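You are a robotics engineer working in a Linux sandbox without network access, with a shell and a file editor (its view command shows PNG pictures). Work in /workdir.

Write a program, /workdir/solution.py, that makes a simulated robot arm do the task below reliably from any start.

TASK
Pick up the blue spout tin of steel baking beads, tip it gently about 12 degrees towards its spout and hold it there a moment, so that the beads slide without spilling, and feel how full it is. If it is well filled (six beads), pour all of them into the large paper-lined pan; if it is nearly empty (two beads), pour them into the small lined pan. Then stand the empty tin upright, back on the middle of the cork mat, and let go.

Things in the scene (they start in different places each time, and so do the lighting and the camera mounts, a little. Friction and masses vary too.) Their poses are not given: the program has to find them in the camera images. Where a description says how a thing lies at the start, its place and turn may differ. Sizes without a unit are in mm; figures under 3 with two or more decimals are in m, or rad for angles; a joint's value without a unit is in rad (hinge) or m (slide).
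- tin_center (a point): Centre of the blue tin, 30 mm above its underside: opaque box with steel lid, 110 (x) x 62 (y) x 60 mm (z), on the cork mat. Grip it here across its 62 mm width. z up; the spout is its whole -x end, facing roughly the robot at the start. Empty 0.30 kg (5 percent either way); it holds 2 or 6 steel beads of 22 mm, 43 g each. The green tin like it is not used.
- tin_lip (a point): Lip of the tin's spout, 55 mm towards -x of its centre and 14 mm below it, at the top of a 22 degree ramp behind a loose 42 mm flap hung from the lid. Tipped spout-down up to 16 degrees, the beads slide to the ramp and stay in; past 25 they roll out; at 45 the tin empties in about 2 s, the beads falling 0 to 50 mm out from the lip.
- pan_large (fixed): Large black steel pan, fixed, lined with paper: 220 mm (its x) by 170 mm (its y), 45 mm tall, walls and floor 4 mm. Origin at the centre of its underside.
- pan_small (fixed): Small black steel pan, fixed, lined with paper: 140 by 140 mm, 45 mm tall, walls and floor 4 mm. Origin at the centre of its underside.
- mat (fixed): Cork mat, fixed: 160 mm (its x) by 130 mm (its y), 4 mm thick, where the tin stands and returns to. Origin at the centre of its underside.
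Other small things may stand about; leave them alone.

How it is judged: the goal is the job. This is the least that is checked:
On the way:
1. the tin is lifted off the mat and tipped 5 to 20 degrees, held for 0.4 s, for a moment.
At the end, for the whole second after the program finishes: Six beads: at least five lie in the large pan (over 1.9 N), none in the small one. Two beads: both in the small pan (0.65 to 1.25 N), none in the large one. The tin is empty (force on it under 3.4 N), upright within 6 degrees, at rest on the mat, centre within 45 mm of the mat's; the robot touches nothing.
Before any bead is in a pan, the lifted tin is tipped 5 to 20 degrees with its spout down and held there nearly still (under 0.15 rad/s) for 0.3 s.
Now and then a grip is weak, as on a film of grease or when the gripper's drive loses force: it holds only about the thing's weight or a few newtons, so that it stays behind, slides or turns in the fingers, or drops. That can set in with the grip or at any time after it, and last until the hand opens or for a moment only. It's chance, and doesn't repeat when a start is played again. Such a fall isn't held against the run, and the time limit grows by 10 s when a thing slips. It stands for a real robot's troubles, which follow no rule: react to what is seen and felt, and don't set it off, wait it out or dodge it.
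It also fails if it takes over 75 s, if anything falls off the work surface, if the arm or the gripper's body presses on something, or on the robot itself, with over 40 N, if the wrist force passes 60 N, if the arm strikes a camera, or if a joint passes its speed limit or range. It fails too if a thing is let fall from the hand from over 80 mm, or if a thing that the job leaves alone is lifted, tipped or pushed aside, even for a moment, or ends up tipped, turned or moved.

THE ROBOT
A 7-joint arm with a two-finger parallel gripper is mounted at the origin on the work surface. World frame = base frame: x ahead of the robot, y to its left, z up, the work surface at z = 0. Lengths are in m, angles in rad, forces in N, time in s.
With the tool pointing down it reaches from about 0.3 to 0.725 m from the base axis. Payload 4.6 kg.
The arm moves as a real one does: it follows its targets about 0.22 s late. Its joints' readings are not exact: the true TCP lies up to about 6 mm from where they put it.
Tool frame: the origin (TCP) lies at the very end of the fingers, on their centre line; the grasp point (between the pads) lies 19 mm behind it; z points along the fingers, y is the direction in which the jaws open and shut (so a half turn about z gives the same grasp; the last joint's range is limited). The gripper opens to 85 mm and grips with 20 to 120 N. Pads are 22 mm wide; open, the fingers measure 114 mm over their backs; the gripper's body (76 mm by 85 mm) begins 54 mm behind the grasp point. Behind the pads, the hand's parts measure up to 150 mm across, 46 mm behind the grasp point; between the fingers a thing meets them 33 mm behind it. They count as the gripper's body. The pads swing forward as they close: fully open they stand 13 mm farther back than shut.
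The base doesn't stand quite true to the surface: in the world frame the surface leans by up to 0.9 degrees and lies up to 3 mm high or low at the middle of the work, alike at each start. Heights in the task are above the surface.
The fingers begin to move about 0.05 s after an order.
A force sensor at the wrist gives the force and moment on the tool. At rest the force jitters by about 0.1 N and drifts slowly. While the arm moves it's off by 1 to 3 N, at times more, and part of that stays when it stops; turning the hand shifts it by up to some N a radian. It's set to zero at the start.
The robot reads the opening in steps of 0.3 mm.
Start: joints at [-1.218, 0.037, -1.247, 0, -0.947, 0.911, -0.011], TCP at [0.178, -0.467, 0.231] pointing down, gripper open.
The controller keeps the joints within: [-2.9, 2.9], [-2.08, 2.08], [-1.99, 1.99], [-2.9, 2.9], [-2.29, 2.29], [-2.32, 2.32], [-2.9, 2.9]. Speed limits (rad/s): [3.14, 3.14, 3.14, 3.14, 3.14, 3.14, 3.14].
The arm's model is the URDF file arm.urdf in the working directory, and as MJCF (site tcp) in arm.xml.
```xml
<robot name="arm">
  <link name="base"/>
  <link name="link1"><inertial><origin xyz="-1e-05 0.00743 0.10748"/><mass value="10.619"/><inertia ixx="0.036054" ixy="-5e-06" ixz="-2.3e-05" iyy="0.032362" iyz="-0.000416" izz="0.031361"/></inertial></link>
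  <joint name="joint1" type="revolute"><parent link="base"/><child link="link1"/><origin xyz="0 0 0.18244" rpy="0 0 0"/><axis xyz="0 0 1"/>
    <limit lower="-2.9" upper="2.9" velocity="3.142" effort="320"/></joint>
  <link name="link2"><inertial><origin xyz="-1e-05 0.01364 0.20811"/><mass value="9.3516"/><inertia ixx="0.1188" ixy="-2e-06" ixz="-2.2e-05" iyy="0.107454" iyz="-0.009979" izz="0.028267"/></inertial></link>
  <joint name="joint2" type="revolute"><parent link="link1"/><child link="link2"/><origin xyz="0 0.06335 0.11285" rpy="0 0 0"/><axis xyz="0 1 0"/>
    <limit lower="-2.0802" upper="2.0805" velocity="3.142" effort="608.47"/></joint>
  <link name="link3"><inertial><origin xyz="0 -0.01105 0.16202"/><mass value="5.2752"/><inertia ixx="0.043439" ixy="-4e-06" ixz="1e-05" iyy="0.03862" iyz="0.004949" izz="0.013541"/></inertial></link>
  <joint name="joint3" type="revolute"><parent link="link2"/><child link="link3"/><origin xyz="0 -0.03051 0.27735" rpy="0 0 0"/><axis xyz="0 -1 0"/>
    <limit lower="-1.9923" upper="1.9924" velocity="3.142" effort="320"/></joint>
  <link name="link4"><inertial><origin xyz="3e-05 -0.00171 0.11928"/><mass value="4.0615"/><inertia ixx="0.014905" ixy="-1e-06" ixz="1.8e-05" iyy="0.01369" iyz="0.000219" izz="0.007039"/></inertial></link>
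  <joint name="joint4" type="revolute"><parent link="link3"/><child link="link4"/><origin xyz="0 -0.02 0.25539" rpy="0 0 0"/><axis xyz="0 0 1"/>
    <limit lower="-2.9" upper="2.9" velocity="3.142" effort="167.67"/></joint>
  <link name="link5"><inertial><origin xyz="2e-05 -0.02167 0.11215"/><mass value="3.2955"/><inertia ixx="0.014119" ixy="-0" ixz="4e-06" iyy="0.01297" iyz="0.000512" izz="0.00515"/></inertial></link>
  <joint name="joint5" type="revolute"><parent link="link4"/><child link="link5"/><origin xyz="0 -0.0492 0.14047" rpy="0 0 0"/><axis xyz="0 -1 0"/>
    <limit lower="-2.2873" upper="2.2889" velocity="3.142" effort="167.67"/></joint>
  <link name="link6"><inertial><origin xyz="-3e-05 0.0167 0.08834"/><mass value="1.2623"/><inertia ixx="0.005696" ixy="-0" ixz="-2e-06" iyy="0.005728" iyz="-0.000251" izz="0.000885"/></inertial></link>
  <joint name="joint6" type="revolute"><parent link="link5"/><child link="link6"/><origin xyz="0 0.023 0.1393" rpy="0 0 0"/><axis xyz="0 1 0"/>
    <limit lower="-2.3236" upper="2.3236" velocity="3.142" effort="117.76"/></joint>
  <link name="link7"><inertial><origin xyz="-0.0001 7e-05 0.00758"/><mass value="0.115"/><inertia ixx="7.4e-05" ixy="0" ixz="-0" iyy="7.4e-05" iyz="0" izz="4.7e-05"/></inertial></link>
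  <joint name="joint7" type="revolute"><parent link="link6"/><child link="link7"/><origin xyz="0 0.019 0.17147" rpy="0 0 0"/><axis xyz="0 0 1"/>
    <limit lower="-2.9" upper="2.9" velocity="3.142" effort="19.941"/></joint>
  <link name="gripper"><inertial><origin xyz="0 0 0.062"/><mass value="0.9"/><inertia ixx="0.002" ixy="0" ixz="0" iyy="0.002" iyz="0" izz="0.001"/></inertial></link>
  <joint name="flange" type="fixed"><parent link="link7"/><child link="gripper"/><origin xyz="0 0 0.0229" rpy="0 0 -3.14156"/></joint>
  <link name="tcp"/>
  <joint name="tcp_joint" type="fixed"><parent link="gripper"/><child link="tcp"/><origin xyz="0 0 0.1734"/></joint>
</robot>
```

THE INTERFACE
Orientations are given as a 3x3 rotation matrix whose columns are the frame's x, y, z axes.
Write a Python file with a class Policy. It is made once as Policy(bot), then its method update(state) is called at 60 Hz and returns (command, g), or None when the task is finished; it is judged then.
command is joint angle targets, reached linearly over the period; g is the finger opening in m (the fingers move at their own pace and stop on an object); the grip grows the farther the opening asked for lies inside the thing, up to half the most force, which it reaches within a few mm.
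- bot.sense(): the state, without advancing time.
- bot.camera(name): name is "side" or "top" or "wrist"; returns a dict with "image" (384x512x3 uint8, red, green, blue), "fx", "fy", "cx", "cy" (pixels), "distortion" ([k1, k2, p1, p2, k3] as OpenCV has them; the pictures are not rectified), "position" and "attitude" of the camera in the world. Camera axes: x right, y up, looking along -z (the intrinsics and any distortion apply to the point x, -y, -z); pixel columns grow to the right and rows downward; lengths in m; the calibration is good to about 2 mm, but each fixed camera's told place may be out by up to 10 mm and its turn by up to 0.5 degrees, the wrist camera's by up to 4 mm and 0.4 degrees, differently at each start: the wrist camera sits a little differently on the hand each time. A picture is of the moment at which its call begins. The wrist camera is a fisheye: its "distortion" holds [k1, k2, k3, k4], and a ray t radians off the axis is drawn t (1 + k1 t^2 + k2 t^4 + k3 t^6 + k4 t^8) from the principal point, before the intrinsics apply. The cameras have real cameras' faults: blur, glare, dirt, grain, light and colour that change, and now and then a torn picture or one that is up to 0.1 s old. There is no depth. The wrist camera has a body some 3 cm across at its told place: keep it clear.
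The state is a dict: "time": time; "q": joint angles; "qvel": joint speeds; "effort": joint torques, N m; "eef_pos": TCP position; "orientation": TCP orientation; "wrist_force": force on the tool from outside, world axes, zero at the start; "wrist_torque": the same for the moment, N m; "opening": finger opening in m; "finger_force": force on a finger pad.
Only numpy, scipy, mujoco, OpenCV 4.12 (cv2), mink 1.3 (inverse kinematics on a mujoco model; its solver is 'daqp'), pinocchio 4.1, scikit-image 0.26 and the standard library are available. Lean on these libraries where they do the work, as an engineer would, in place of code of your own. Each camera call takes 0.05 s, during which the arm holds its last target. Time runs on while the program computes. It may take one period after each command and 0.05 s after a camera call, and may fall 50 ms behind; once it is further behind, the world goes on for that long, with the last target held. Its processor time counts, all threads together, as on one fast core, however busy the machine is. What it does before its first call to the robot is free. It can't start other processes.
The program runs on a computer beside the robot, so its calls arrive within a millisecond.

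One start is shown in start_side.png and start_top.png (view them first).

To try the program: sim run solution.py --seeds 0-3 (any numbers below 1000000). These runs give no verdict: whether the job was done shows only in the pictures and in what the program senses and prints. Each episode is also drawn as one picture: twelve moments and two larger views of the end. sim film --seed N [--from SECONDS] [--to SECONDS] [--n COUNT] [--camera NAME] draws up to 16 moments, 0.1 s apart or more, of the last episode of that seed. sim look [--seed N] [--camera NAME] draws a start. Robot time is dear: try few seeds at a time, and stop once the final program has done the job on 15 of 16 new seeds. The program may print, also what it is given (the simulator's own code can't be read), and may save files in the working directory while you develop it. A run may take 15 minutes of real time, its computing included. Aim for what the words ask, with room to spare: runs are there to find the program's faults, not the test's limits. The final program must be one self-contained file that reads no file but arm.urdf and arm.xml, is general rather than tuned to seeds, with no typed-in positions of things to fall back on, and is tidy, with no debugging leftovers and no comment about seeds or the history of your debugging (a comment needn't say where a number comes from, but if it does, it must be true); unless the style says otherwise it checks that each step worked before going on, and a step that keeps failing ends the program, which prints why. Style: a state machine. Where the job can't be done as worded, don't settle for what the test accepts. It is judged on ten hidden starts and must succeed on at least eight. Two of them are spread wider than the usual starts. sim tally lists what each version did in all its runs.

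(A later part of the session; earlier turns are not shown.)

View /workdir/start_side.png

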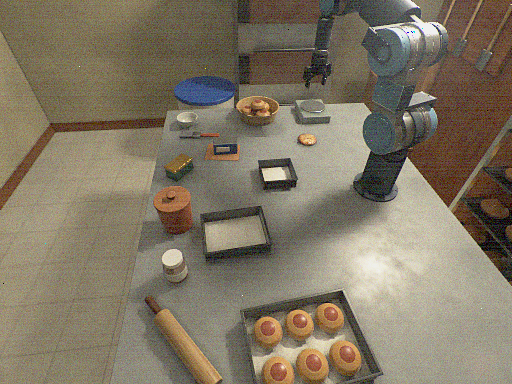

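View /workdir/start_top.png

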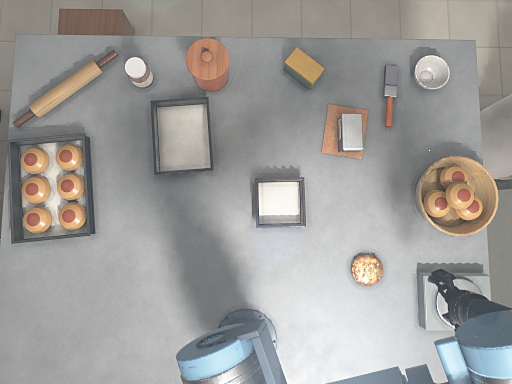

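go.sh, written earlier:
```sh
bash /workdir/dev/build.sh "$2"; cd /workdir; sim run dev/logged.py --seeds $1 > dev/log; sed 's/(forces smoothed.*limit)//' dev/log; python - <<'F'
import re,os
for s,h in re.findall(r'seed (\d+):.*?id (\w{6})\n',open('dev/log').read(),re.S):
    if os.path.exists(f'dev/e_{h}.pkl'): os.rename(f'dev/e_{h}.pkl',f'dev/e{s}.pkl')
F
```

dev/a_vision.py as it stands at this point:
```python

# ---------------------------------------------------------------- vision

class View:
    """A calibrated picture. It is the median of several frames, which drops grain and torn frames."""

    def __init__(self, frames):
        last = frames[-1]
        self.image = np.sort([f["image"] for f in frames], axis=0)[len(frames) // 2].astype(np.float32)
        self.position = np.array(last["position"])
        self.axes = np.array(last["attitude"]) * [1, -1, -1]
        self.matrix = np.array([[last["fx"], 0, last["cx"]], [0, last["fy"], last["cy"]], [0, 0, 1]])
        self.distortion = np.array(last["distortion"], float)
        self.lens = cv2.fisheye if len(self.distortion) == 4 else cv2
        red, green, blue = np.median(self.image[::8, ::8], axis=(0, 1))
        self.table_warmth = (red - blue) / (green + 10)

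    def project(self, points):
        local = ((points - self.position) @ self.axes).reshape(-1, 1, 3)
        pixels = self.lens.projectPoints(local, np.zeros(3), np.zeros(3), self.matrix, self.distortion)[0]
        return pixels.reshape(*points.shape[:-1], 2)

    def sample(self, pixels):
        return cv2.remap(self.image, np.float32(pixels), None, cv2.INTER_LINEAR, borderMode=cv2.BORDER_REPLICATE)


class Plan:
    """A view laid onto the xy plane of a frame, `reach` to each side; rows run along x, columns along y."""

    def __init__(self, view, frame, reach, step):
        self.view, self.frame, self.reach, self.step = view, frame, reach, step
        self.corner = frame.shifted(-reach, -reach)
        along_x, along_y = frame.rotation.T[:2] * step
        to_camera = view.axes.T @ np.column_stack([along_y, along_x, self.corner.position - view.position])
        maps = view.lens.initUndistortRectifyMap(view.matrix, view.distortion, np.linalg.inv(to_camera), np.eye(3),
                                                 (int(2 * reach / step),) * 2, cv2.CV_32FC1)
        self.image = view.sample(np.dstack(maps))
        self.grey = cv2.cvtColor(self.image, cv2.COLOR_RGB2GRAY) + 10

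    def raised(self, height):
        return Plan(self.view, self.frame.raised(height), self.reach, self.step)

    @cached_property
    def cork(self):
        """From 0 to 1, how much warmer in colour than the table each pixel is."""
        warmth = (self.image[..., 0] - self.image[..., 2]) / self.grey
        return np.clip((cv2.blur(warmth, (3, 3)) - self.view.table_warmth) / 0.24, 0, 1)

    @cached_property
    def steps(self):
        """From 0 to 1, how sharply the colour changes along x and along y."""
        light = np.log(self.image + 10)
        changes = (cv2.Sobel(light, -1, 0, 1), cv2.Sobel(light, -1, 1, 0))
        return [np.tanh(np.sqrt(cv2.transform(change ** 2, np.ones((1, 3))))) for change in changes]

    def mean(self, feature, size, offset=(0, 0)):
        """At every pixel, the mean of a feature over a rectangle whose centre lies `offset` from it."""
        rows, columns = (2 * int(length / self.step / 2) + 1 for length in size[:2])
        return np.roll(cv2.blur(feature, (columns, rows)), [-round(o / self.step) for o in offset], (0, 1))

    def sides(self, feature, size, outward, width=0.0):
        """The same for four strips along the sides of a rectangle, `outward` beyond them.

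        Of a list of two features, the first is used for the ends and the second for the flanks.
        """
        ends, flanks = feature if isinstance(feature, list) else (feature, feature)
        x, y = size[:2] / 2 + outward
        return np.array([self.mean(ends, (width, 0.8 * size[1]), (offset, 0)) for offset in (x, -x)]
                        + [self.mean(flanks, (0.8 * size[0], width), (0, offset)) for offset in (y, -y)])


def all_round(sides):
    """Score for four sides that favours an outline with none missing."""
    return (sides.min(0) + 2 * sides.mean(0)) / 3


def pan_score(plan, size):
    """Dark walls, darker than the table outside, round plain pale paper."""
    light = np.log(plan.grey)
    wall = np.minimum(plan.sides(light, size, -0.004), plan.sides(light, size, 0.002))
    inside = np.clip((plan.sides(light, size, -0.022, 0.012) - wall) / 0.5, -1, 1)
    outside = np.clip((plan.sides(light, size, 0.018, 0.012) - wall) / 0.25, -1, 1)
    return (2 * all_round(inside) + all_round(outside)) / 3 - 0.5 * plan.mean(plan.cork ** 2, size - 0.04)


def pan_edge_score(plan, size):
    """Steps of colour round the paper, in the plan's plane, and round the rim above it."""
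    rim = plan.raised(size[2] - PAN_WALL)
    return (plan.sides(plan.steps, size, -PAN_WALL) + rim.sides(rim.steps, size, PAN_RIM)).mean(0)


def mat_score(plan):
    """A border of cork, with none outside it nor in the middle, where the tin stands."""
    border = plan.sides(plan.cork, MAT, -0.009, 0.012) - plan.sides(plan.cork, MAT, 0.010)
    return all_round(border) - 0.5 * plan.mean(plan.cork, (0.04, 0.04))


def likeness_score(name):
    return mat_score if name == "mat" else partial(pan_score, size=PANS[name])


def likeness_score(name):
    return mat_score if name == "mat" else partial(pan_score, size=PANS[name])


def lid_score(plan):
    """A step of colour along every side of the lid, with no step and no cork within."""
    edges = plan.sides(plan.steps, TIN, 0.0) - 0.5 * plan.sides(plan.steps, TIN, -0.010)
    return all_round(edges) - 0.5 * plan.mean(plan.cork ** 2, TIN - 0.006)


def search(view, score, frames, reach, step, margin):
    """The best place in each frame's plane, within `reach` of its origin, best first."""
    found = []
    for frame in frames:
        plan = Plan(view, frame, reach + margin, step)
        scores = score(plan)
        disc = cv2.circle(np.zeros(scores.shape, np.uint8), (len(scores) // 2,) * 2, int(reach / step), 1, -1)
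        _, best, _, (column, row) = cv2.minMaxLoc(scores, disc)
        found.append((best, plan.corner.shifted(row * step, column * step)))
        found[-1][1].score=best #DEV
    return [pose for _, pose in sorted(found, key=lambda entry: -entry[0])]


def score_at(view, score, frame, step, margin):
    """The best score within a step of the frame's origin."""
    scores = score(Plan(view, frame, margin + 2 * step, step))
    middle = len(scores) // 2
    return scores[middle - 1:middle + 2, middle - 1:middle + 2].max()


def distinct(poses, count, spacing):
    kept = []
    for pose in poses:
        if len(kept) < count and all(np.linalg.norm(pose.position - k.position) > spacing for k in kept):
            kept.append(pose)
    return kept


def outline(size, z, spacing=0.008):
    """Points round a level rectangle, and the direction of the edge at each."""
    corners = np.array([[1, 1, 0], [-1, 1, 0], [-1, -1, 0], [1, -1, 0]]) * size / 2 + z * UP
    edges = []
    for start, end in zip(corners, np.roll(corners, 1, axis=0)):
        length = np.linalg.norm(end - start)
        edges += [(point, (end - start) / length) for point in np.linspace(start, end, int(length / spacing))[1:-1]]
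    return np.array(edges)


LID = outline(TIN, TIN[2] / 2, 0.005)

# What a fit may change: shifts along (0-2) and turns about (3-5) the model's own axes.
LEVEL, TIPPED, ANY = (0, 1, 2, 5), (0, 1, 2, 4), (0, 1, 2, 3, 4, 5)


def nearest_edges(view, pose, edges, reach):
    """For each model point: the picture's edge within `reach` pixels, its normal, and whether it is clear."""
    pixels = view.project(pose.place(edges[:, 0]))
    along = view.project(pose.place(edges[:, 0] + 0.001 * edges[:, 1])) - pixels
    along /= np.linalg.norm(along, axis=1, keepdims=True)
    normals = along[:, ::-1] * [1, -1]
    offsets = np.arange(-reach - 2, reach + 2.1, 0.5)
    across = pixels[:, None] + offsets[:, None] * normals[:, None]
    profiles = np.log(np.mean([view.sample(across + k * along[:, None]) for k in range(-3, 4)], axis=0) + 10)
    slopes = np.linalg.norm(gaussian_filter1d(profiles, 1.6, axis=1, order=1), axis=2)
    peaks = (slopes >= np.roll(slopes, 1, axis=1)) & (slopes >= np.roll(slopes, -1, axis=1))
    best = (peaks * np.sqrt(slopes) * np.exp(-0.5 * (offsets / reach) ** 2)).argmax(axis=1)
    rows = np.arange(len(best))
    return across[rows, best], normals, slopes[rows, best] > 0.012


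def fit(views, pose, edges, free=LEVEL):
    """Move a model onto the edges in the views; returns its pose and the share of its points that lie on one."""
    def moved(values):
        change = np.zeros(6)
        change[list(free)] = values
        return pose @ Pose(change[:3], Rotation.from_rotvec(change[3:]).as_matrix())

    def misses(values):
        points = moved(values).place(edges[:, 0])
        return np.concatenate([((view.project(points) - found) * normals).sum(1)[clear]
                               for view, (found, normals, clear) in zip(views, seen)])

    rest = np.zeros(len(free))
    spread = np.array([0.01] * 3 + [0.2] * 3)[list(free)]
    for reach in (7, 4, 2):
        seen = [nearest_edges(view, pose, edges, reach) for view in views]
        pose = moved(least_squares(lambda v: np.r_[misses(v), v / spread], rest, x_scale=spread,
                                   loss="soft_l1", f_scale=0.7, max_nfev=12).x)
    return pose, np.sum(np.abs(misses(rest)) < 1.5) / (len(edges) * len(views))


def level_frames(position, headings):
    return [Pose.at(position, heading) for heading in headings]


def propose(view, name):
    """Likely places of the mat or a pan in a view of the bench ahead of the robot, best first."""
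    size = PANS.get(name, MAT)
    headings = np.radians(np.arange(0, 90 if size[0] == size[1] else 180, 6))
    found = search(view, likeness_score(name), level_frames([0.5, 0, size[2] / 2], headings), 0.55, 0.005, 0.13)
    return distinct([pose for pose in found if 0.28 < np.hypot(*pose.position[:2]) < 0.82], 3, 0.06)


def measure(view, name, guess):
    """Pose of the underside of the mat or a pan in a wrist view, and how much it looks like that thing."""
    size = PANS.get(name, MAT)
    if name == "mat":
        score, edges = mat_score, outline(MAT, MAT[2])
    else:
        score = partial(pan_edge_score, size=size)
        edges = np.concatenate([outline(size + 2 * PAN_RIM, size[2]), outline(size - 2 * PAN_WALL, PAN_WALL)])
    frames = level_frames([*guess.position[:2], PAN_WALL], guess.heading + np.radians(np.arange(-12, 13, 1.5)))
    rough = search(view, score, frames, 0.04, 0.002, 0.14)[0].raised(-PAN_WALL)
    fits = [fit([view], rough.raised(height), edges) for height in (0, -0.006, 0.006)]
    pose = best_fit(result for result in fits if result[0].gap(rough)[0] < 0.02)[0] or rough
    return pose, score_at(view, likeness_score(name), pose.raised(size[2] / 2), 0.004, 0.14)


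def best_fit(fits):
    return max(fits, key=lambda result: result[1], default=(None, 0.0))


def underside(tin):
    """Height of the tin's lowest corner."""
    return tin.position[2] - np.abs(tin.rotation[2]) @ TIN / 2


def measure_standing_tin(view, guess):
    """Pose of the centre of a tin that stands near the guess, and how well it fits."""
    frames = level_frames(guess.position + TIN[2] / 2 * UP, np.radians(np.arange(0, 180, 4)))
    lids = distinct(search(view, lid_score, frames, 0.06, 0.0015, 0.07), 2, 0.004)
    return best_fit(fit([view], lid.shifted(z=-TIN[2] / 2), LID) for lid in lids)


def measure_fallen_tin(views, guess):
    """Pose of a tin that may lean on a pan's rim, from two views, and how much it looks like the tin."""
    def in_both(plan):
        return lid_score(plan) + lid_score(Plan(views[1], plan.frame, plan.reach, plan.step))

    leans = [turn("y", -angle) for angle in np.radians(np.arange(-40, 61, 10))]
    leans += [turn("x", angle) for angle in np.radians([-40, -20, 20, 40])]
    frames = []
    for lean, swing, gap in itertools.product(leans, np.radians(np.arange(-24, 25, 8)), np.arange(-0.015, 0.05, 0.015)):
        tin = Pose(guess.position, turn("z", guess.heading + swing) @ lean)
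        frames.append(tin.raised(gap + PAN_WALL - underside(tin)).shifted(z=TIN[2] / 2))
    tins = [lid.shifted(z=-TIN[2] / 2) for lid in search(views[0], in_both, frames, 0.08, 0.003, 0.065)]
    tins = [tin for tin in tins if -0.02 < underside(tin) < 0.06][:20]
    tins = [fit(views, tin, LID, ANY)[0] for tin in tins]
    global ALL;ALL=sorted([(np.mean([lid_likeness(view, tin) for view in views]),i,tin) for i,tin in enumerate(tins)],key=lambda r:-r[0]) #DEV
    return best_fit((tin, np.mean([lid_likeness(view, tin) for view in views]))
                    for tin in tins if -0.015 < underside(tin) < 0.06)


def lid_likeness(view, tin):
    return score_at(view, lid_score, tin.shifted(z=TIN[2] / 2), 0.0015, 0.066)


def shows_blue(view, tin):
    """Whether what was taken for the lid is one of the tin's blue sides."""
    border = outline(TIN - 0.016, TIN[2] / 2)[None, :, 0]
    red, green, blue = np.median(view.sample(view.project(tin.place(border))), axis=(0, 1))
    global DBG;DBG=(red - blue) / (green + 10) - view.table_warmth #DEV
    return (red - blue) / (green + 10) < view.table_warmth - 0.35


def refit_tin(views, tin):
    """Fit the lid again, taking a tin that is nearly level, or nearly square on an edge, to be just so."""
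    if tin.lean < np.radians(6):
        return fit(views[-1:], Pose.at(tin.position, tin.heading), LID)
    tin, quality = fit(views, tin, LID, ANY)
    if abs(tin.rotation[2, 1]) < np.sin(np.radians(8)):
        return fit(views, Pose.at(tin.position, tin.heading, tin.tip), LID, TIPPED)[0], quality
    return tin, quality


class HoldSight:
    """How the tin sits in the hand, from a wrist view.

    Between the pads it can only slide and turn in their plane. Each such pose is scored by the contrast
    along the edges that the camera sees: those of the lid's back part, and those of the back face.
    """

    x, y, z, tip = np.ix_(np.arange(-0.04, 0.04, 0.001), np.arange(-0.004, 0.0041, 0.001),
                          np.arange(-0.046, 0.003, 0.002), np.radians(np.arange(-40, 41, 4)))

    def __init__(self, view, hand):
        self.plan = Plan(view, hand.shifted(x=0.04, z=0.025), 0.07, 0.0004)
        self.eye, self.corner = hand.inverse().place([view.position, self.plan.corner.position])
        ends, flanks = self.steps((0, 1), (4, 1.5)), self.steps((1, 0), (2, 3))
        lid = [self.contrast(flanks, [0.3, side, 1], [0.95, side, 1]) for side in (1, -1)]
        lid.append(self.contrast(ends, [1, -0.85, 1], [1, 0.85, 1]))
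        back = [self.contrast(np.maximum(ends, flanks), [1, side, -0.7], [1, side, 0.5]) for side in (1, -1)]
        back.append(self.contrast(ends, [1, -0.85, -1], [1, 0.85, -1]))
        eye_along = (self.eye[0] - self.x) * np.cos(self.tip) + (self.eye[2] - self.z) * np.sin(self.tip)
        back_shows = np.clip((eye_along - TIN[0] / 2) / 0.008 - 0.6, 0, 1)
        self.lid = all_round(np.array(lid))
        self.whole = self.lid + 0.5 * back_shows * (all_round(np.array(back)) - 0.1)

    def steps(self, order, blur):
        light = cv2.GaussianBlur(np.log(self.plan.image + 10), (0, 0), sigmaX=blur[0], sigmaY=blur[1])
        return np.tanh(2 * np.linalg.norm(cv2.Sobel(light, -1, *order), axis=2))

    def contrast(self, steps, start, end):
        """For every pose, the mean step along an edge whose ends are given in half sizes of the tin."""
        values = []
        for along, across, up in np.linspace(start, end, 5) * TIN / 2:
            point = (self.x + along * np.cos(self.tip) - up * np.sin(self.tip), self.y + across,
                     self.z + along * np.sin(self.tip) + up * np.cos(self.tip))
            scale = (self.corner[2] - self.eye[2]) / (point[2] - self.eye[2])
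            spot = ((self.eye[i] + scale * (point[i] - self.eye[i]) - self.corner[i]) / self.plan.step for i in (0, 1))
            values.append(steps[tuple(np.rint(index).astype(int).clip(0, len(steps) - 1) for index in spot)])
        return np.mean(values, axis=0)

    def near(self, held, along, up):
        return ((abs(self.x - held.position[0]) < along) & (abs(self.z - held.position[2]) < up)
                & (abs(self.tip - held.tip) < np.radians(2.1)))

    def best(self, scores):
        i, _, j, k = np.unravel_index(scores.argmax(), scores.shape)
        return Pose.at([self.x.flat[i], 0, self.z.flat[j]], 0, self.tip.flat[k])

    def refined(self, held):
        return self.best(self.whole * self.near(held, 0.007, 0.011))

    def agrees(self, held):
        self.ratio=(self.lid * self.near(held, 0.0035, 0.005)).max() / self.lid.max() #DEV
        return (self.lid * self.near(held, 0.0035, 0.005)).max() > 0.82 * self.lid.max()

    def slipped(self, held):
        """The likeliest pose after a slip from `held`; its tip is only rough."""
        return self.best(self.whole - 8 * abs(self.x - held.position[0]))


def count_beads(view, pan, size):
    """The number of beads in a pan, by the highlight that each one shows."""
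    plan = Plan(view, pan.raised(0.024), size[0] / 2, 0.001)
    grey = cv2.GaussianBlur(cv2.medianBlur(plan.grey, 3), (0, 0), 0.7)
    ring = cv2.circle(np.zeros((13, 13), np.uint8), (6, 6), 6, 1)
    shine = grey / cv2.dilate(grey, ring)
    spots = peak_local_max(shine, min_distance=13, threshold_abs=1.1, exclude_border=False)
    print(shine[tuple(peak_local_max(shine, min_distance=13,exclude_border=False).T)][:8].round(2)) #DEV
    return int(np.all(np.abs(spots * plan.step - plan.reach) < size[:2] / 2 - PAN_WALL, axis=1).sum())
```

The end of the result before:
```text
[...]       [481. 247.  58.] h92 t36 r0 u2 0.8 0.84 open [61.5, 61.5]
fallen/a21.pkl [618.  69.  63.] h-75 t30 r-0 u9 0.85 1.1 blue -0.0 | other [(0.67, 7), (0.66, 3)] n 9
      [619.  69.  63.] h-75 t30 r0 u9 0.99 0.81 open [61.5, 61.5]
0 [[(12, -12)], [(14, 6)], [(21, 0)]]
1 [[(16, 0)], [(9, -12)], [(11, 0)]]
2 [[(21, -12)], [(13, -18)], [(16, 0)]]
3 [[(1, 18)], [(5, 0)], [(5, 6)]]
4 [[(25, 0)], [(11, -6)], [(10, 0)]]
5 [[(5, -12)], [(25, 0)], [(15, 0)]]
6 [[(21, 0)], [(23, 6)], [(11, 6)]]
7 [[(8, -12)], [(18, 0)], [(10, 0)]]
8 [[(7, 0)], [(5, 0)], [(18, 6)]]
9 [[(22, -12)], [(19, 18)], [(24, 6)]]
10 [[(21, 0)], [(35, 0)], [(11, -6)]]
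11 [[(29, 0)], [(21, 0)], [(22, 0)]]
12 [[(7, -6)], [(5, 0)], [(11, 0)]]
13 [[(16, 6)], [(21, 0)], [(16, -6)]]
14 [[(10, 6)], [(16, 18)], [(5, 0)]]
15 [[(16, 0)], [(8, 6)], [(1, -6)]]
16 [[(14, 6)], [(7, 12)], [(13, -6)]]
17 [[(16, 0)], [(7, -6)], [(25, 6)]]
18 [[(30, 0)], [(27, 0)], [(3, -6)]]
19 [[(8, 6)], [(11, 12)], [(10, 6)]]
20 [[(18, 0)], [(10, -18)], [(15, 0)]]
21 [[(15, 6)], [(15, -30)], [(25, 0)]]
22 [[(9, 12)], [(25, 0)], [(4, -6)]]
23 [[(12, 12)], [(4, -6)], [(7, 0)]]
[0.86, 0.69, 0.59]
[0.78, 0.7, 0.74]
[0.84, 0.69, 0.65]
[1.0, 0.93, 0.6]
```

```bash
cd /workdir/dev; sed -i 's/np.arange(-12, 13, 1.5)/np.arange(-30, 31, 1.5)/' a_vision.py; bash go.sh 15 "{15:('carry',2.6,.066,.5)}"; bash go.sh 0-3 "{0:('pour',2.4,.066,.5),1:('lift',0.2,.063,1.5),2:('pour',7.2,.066,.5),3:('feel',1.0,.0625,.04)}"; sed -n '/the job$/,$p' ../solution.py
```

```text
seed 15: ran (58.54 s, 6.56 s of it while the program computed)
  peaks : {'wrist_N': 15.83, 'joint_speed': 0.49}
  printed:
    id edfb4a
    inject ('carry', 2.6, 0.066, 0.5)
     17.3 s  the tipped tin weighs 5.60 N: 6 beads, for the large pan
    injected 19.88
     19.9 s  carry: the grip has weakened
     23.9 s  found the tin again, leaning 12 degrees
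     41.5 s  pour: the hand does not bear the tin
     45.9 s  find_fallen_tin: the tin lies on its side, and the hand cannot right it
     49.1 s  find_fallen_tin: the tin lies on its side, and the hand cannot right it
     52.4 s  find_fallen_tin: the tin lies on its side, and the hand cannot right it
     55.8 s  find_fallen_tin: the tin lies on its side, and the hand cannot right it
     55.8 s  giving up, find_fallen_tin keeps failing: the tin lies on its side, and the hand cannot right it
seed 15 drawn, picture: /workdir/pics/film_52_15.png
1 run
seed 0: ran (70.96 s, 3.49 s of it while the program computed)
  peaks : {'wrist_N': 7.61, 'joint_speed': 0.51}
  printed:
    id 7e6eb3
    inject ('pour', 2.4, 0.066, 0.5)
     18.5 s  the tipped tin weighs 5.69 N: 6 beads, for the large pan
     22.4 s  carry: the tin has slipped in the fingers
     24.6 s  bring_back: the move is out of the arm's reach
    injected 31.39
     31.5 s  pour: the grip has weakened
     35.4 s  found the tin again, leaning 36 degrees
     38.1 s  aim: the close view of the tin does not fit
     41.2 s  found the tin again, leaning 21 degrees
     50.0 s  lift: the tin has slipped in the fingers
     66.8 s  lift: the tin has slipped in the fingers
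     67.6 s  set_down: the move is out of the arm's reach
     68.5 s  lift: the move is out of the arm's reach
     69.3 s  lift: the move is out of the arm's reach
     69.3 s  giving up, lift keeps failing: the move is out of the arm's reach
seed 1: ran (51.16 s, 1.09 s of it while the program computed)
  peaks : {'wrist_N': 8.45, 'joint_speed': 0.46}
  printed:
    id 10db35
    inject ('lift', 0.2, 0.063, 1.5)
    injected 12.02
     12.1 s  lift: the grip has weakened
     26.4 s  the tipped tin weighs 5.51 N: 6 beads, for the large pan
     39.5 s  pouring took the weight from 5.53 to 2.88 N
     47.7 s  the tin stands 4 mm from the middle of the mat
     49.6 s  finished: 6 of 6 beads seen in the large pan
seed 2: ran (52.4 s, 2.22 s of it while the program computed)
  peaks : {'wrist_N': 16.91, 'joint_speed': 0.52}
  printed:
    id 783a91
    inject ('pour', 7.2, 0.066, 0.5)
     17.5 s  the tipped tin weighs 3.94 N: 2 beads, for the small pan
    injected 28.55
     28.6 s  pour: the grip has weakened
     32.5 s  found the tin again, leaning 25 degrees
     49.3 s  the tin stands 2 mm from the middle of the mat
     50.9 s  finished: 2 of 2 beads seen in the small pan
seed 3: ran (46.11 s, 1.06 s of it while the program computed)
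  peaks : {'wrist_N': 6.38, 'joint_speed': 0.45}
  printed:
    id 2df27a
    inject ('feel', 1.0, 0.0625, 0.04)
    injected 15.28
     15.3 s  feel: the grip has weakened
     21.7 s  the tipped tin weighs 3.96 N: 2 beads, for the small pan
     34.9 s  pouring took the weight from 3.88 to 3.01 N
     42.7 s  the tin stands 2 mm from the middle of the mat
     44.6 s  finished: 2 of 2 beads seen in the small pan
seed 0 drawn, picture: /workdir/pics/film_56_0.png
seed 1 drawn, picture: /workdir/pics/film_56_1.png
seed 2 drawn, picture: /workdir/pics/film_56_2.png
seed 3 drawn, picture: /workdir/pics/film_56_3.png
4 run
# ---------------------------------------------------------------- the job

class Fault(Exception):
    """A step did not work; the machine goes on in the state `retry`."""

    def __init__(self, reason, retry):
        super().__init__(reason)
        self.retry = retry


class Policy:
    def __init__(self, bot):
        self.bot = bot
        self.arm = Arm()
        self.history = deque(maxlen=60)
        self.q = None
        self.opening = OPEN
        self.survey_cameras = itertools.cycle(("top", "side"))
        self.proposals = {}
        self.views = []  # the latest wrist views from above
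        self.places = {}  # undersides of the mat and the pans
        self.tin = None  # its centre, as last seen out of the hand
        self.held = None  # its centre in the hand frame, while it is gripped
        self.home = None  # its centre when it stands on the middle of the mat
        self.grip_trusted = False
        self.tare = np.zeros(3)
        self.beads = None
        self.pours = 0
        self.emptied = False
        self.machine = self.run()

    def update(self, state):
        self.history.append(state)
        if self.q is None:
            self.q = np.array(state["q"])
        try:
            next(self.machine)
        except StopIteration:
            return None
        return self.q, self.opening

    def run(self):
        faults = Counter()
        state = self.survey
        while state:
            try:
                state = yield from state()
            except Fault as fault:
                self.say(f"{state.__name__}: {fault}")
                faults[state] += 1
                if faults[state] > MAX_FAULTS:
                    self.say(f"giving up, {state.__name__} keeps failing: {fault}")
                    return
                state = fault.retry
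                yield

    # ------------------------------------------------------------ states

    def survey(self):
        view = self.look(next(self.survey_cameras))
        self.proposals = {name: propose(view, name) for name in (*PANS, "mat")}
        yield
        for name, poses in self.proposals.items():
            if not poses:
                raise Fault(f"the top camera shows nothing like '{name}'", self.survey)
        return self.find_pans

    def find_pans(self):
        for name in sorted(PANS.keys() - self.places.keys(), key=lambda pan: self.proposals[pan][0].bearing):
            yield from self.find(name)
        return self.find_tin

    def find_tin(self):
        yield from self.find("mat")
        tin, quality = measure_standing_tin(self.views[0], self.places["mat"].raised(MAT[2] + TIN[2] / 2))
        if quality < GOOD_FIT:
            raise Fault("no tin to be seen on the mat", self.find_tin)
        self.tin, mat = tin.facing(tin.bearing), self.places["mat"].facing(tin.bearing)
        self.home = Pose.at([*mat.position[:2], tin.position[2]], mat.heading)
        return self.aim

    def aim(self):
        """Line the hand up with the tin and measure it again from close by."""
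        yield from self.move(self.tin.shifted(x=-0.03, z=0.11))
        tin, quality = refit_tin([*self.views, self.look()], self.tin)
        if quality < GOOD_FIT or tin.gap(self.tin)[0] > 0.015:
            raise Fault("the close view of the tin does not fit", self.relocate())
        self.tin = tin
        return self.grasp

    def grasp(self):
        grip, self.opening = self.choose_grip()
        yield from self.move(grip.shifted(z=0.062), settle=0)
        yield from self.move(grip, 1.4, settle=SETTLE + 0.4)
        self.tare = self.mean_force(0.4)
        yield from self.squeeze()
        self.held = self.hand.inverse() @ self.tin
        if not self.gripping():
            raise Fault("the fingers did not close on the tin's width", self.let_go)
        if self.sensed["finger_force"] < FIRM_GRIP:
            raise Fault("the grip is weak", self.let_go)
        self.held = HoldSight(self.look(), self.hand).refined(self.held)
        if self.on_mat() and self.tin.lean < 0.01:
            self.home.position[2] = self.load.position[2]
        self.grip_trusted = True
        return self.lift

    def lift(self):
        height = self.home.position[2] + FEEL_LIFT if self.beads is None and self.on_mat() else CARRY_HEIGHT
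        yield from self.move(Pose.at([*self.load.position[:2], height], self.load.heading), 1.3, SETTLE + 0.2, bump=45)
        self.check_hold()
        if self.emptied or np.linalg.norm(self.held.position) > 0.018:  # too far off centre to pour with
            return self.bring_back
        return self.feel if self.beads is None else self.carry

    def feel(self):
        """Tip the tin so that the beads slide to the ramp, hold it still and weigh it."""
        yield from self.move(Pose.at(self.load.position, self.load.heading, FEEL_TIP), 2.0, SETTLE + 1.0)
        weight = self.weight(0.9)
        self.check_hold()
        estimate = (weight - TIN_WEIGHT) / BEAD_WEIGHT
        beads = min(PAN_FOR, key=lambda count: abs(count - estimate))
        if abs(beads - estimate) > 1.5:
            raise Fault(f"{weight:.2f} N is the weight of neither filling", self.bring_back)
        self.beads = beads
        self.say(f"the tipped tin weighs {weight:.2f} N: {beads} beads, for the {PAN_FOR[beads]} pan")
        return self.carry

    def carry(self):
        yield from self.rise()
        yield from self.move(self.choose_pour(), path=sweep, accel=0.6, settle=SETTLE + 0.4)
        self.check_hold()
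        return self.pour

    def pour(self):
        start, before = self.load, self.weight(0.4)
        self.pours += 1
        yield from self.follow(self.pour_path(start), 3.6, settle=SETTLE + 2.0)
        self.check_hold()
        self.emptied = self.feels_empty(before)
        yield from self.move(start, 1.8, SETTLE + 0.4)
        self.check_hold()
        self.say(f"pouring took the weight from {before:.2f} to {self.weight(0.4):.2f} N")
        self.emptied = self.feels_empty(before)
        if not self.emptied:
            raise Fault("the tin does not feel empty", self.pour)
        return self.bring_back

    def bring_back(self):
        if np.hypot(*(self.home.position - self.load.position)[:2]) > 0.03:
            yield from self.rise()
            above = Pose.at([*self.home.position[:2], CARRY_HEIGHT], self.home.heading, CARRY_TIP)
            yield from self.move(above, path=sweep, accel=1.0 if self.emptied else 0.6)
            self.check_hold()
        return self.set_down

    def set_down(self):
        """Lower the tin until the mat takes its weight."""
        gap, speed = (0.005, 0.004) if self.grip_trusted else (0.015, 0.008)
        yield from self.move(self.home.raised(gap), 1.2, SETTLE + 0.1)
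        while self.weight(2 * DT) > 0.5:
            if self.hand.position[2] < self.home.position[2] - 0.008:
                raise Fault("the mat is not to be felt", self.let_go)
            self.nudge(-speed * DT * UP)
            yield
        self.nudge(0.15 * speed * UP)  # take back most of the way by which the arm lags its target
        yield from self.pause(0.15)
        return self.let_go

    def let_go(self):
        """Open the hand and draw it back along the fingers."""
        if self.held:
            self.tin, self.held = self.load, None
        self.grip_trusted = False
        self.opening = self.widest_opening(self.hand) or TIN[1] + 0.006
        yield from self.pause(0.5)
        yield from self.move(self.hand.shifted(z=0.06), 0.7, settle=0)
        return self.relocate()

    def check_tin(self):
        yield from self.move(self.viewpoint(self.home, self.home.heading, 0.17))
        self.views = [self.look()]
        tin, quality = measure_standing_tin(self.views[0], self.home)
        if quality < GOOD_FIT or shows_blue(self.views[0], tin) or abs(tin.position[2] - self.home.position[2]) > 0.015:
            raise Fault("the tin is not standing on the mat", self.find_fallen_tin)
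        self.tin = tin.facing(self.tin.heading)
        if not self.emptied:
            return self.aim
        offset = np.hypot(*(tin.position - self.home.position)[:2])
        if offset > 0.02:
            raise Fault("the tin is off the middle of the mat", self.aim)
        self.say(f"the tin stands {offset * 1000:.0f} mm from the middle of the mat")
        return self.check_pan if self.sensed["time"] < TIME_LIMIT - 6 else None

    def check_pan(self):
        name = PAN_FOR[self.beads]
        pan = self.places[name]
        yield from self.move(self.viewpoint(pan, pan.bearing), path=sweep)
        self.say(f"finished: {count_beads(self.look(), pan, PANS[name])} of {self.beads} beads seen in the {name} pan")

    def recover(self):
        """After a slip or a bump: go on, put the tin back for a new grip, or pick it up where it fell."""
        self.grip_trusted = False
        yield from self.pause(SETTLE + 0.2)
        if not self.gripping() or not self.feels_tin():
            return self.let_go
        sight = HoldSight(self.look(), self.hand)
        if sight.agrees(self.held):
            self.grip_trusted = self.sensed["finger_force"] > FIRM_GRIP
            self.held = sight.refined(self.held)
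        else:
            self.held = sight.slipped(self.held)
        return self.lift if self.grip_trusted else self.bring_back

    def find_fallen_tin(self):
        self.views = []
        for side in (-0.03, 0.03):
            yield from self.move(self.viewpoint(self.tin, self.tin.heading).shifted(x=-0.03, y=side))
            self.views.append(self.look())
        tin, likeness = measure_fallen_tin(self.views, self.tin)
        if likeness < 0.5:
            raise Fault("the fallen tin is not to be seen", self.find_fallen_tin)
        if shows_blue(self.views[0], tin):
            raise Fault("the tin lies on its side, and the hand cannot right it", self.find_fallen_tin)
        self.tin = tin
        self.say(f"found the tin again, leaning {np.degrees(tin.lean):.0f} degrees")
        return self.aim

    def relocate(self):
        """The state that looks for the tin where it was last known to be."""
        return self.check_tin if self.on_mat() else self.find_fallen_tin

    def on_mat(self):
        return np.hypot(*(self.tin.position - self.home.position)[:2]) < 0.05

    # ------------------------------------------------------------ planning

    @staticmethod
    def viewpoint(thing, heading, height=LOOK_HEIGHT):
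        spot = thing.position[:2] * min(1.0, 0.73 / np.hypot(*thing.position[:2]))
        return Pose.at([*spot, height], heading).shifted(x=-0.025)

    def widest_opening(self, hand):
        """The widest opening at which the fingers stay off the pans' walls, or None."""
        for opening in (OPEN, 0.079, 0.073):
            across = [side * (opening / 2 + out) for side in (1, -1) for out in (0, 0.008, 0.016)]
            points = hand.place(list(itertools.product((-0.011, 0, 0.011), across, (-0.014, 0, 0.014, 0.028))))
            if not any(self.in_wall(name, points) for name in PANS):
                return opening
        return None

    def in_wall(self, name, points):
        local, size = self.places[name].inverse().place(points), PANS[name]
        outside = (np.abs(local[:, :2]) - size[:2] / 2).max(axis=1)
        return np.any((np.abs(outside) < PAN_RIM + 0.003) & (local[:, 2] < size[2] + 0.004))

    def choose_grip(self):
        """The hand's pose and opening: at the tin's centre, or as near to it as the pans allow."""
        offsets = itertools.product((0, 0.012, -0.012, 0.024, -0.024), np.arange(GRIP_RISE, 0.037, 0.003))
        for along, rise in sorted(offsets, key=np.linalg.norm):
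            grip = self.tin.shifted(x=along, z=rise)
            if opening := self.widest_opening(grip):
                return grip, opening
        raise Fault("a pan leaves no room for the fingers", self.find_fallen_tin)

    @staticmethod
    def pour_path(start):
        """The tin tips about its centre, and has drawn back before the beads roll out."""
        def path(share):
            level = Pose.at(start.position, start.heading).raised(share * (POUR_HEIGHT - CARRY_HEIGHT))
            centre = level.shifted(x=POUR_SETBACK * (1 - (1 - share) ** 3)).position
            return Pose.at(centre, start.heading, start.tip + share * (POUR_TIP - start.tip))

        return path

    def choose_pour(self):
        """The tin's pose over the pan: spout across the arm's reach, square to the pan if the joints allow."""
        pan = self.places[PAN_FOR[self.beads]]

        def cost(swing):
            askew = abs(wrap(pan.bearing + swing - pan.heading, np.pi / 2))
            return askew + 0.6 * abs(abs(swing) - np.radians(70)) - 0.1 * swing * pan.bearing

        for swing in sorted(np.radians([side * a for side in (1, -1) for a in range(45, 106, 5)]), key=cost):
            start = Pose.at(pan.position + CARRY_HEIGHT * UP, pan.bearing + swing, CARRY_TIP)
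            legs = (sweep(self.load, start), self.pour_path(start))
            joints = self.arm.trace(self.q, [leg(s) @ self.held.inverse() for leg in legs for s in np.linspace(0, 1, 9)])
            if joints is not None and np.all(np.abs(joints[-9:]) < self.arm.range - 0.12):
                return start
        raise Fault("no way of pouring is within reach", self.bring_back)

    # ------------------------------------------------------------ sensing

    @property
    def sensed(self):
        return self.history[-1]

    @property
    def hand(self):
        return self.arm.hand(self.q)

    @property
    def load(self):
        """What moves steer: the tin while it is held, otherwise the hand."""
        return self.hand @ self.held if self.held else self.hand

    def say(self, text):
        print(f"{self.sensed['time']:5.1f} s  {text}")

    def look(self, camera="wrist"):
        return View([self.bot.camera(camera) for _ in range(3)])

    def mean_force(self, seconds):
        forces = [state["wrist_force"] for state in self.history][-round(seconds / DT):]
        return np.average(forces, axis=0, weights=np.hamming(len(forces)))

    def weight(self, seconds):
        return (self.tare - self.mean_force(seconds))[2]

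    def feels_empty(self, before):
        """All the beads' weight left in this pour, or, after an earlier one, about the bare tin remains."""
        now = self.weight(0.4)
        if self.pours == 1:
            return before - now > (self.beads - 0.5) * BEAD_WEIGHT
        return now < TIN_WEIGHT + 1.7 * BEAD_WEIGHT or before - now > (self.beads - 0.5) * BEAD_WEIGHT

    def gripping(self):
        return abs(self.sensed["opening"] - TIN[1]) < 0.004

    def find(self, name):
        """Visit the places proposed for the mat or a pan until the wrist camera confirms one."""
        for guess in self.proposals[name]:
            if any(other != name and guess.gap(place)[0] < 0.1 for other, place in self.places.items()):
                continue
            yield from self.move(self.viewpoint(guess, guess.bearing), path=sweep)
            self.views = [self.look()]
            pose, likeness = measure(self.views[0], name, guess)
            if likeness > GOOD_LIKENESS:
                self.places[name] = pose
                return
        raise Fault(f"the wrist camera does not confirm '{name}'", self.survey)

    def feels_tin(self):
        return self.weight(0.2) > TIN_WEIGHT / 2

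    def check_hold(self):
        if not self.feels_tin():
            raise Fault("the hand does not bear the tin", self.recover)
        if not HoldSight(self.look(), self.hand).agrees(self.held):
            raise Fault("the tin has slipped in the fingers", self.recover)

    def watch(self, bump):
        """Break off a move if the tin is lost, the grip weakens or the hand meets something."""
        if self.held and not self.gripping():
            raise Fault("the tin has left the fingers", self.recover)
        if self.grip_trusted and self.sensed["finger_force"] < FIRM_GRIP:
            raise Fault("the grip has weakened", self.recover)
        if np.linalg.norm(self.mean_force(2 * DT) - self.tare) > bump:
            self.q = np.array(self.history[-6]["q"])
            raise Fault("the hand has met something", self.recover if self.tin else self.survey)

    # ------------------------------------------------------------ moving

    @staticmethod
    def pause(seconds):
        yield from range(round(seconds / DT))

    def nudge(self, shift):
        hand = self.hand
        self.q, _ = self.arm.solve(self.q, Pose(hand.position + shift, hand.rotation), 2)

    def squeeze(self):
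        """Close on the tin slowly while the hand gives way: the pads swing forward, and the tin may be wedged."""
        for _ in range(round(4.0 / DT)):
            force = self.mean_force(2 * DT) - self.tare
            velocity = 0.00025 * force
            if np.linalg.norm(force) < BUMP:
                touching = self.opening < TIN[1] + 0.001 or self.sensed["finger_force"] > 6
                self.opening -= (0.007 if touching else 0.035) * DT
                velocity += touching * 0.003 * self.hand.rotation[:, 2]
            self.nudge(velocity * DT)
            yield
            if self.opening < TIN[1] - 0.004:
                self.opening = SHUT
                yield from self.pause(0.25)
                return
        raise Fault("the tin is wedged", self.let_go)

    def rise(self):
        """Bring the held tin to the height and attitude at which it is carried."""
        goal = Pose.at([*self.load.position[:2], CARRY_HEIGHT], self.load.heading, CARRY_TIP)
        shift, angle = self.load.gap(goal)
        if shift > 0.012 or angle > 0.1:
            yield from self.move(goal, 1.2, settle=0)

    def move(self, goal, seconds=0.5, settle=SETTLE, path=line, **limits):
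        yield from self.follow(path(self.load, goal), seconds, settle, **limits)

    def follow(self, path, seconds, settle, accel=1.5, bump=BUMP):
        """Steer the load along a path from rest to rest, in `seconds` or as much longer as the limits need."""
        shares = np.linspace(0, 1, 21)
        poses = [path(share) for share in shares]
        joints = self.arm.trace(self.q, [pose @ self.held.inverse() if self.held else pose for pose in poses[1:]])
        if joints is None:
            raise Fault("the move is out of the arm's reach", self.recover if self.tin else self.survey)
        length = np.linalg.norm(np.diff([pose.position for pose in poses], axis=0), axis=1).sum()
        ease = np.polynomial.Polynomial([0, 0, 0, 10, -15, 6])  # least jerk; its second derivative peaks at 5.8
        spline = CubicSpline(shares, joints)
        joint_rate = np.abs(spline(ease(shares), 1) * ease.deriv()(shares)[:, None]).max()
        seconds = max(seconds, np.sqrt(5.8 * length / accel), joint_rate / JOINT_SPEED)
        steps = round(seconds / DT)
        for step in range(1, steps + round(settle / DT) + 1):
            self.q = spline(ease(min(step / steps, 1.0)))
            yield
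            self.watch(bump)
```

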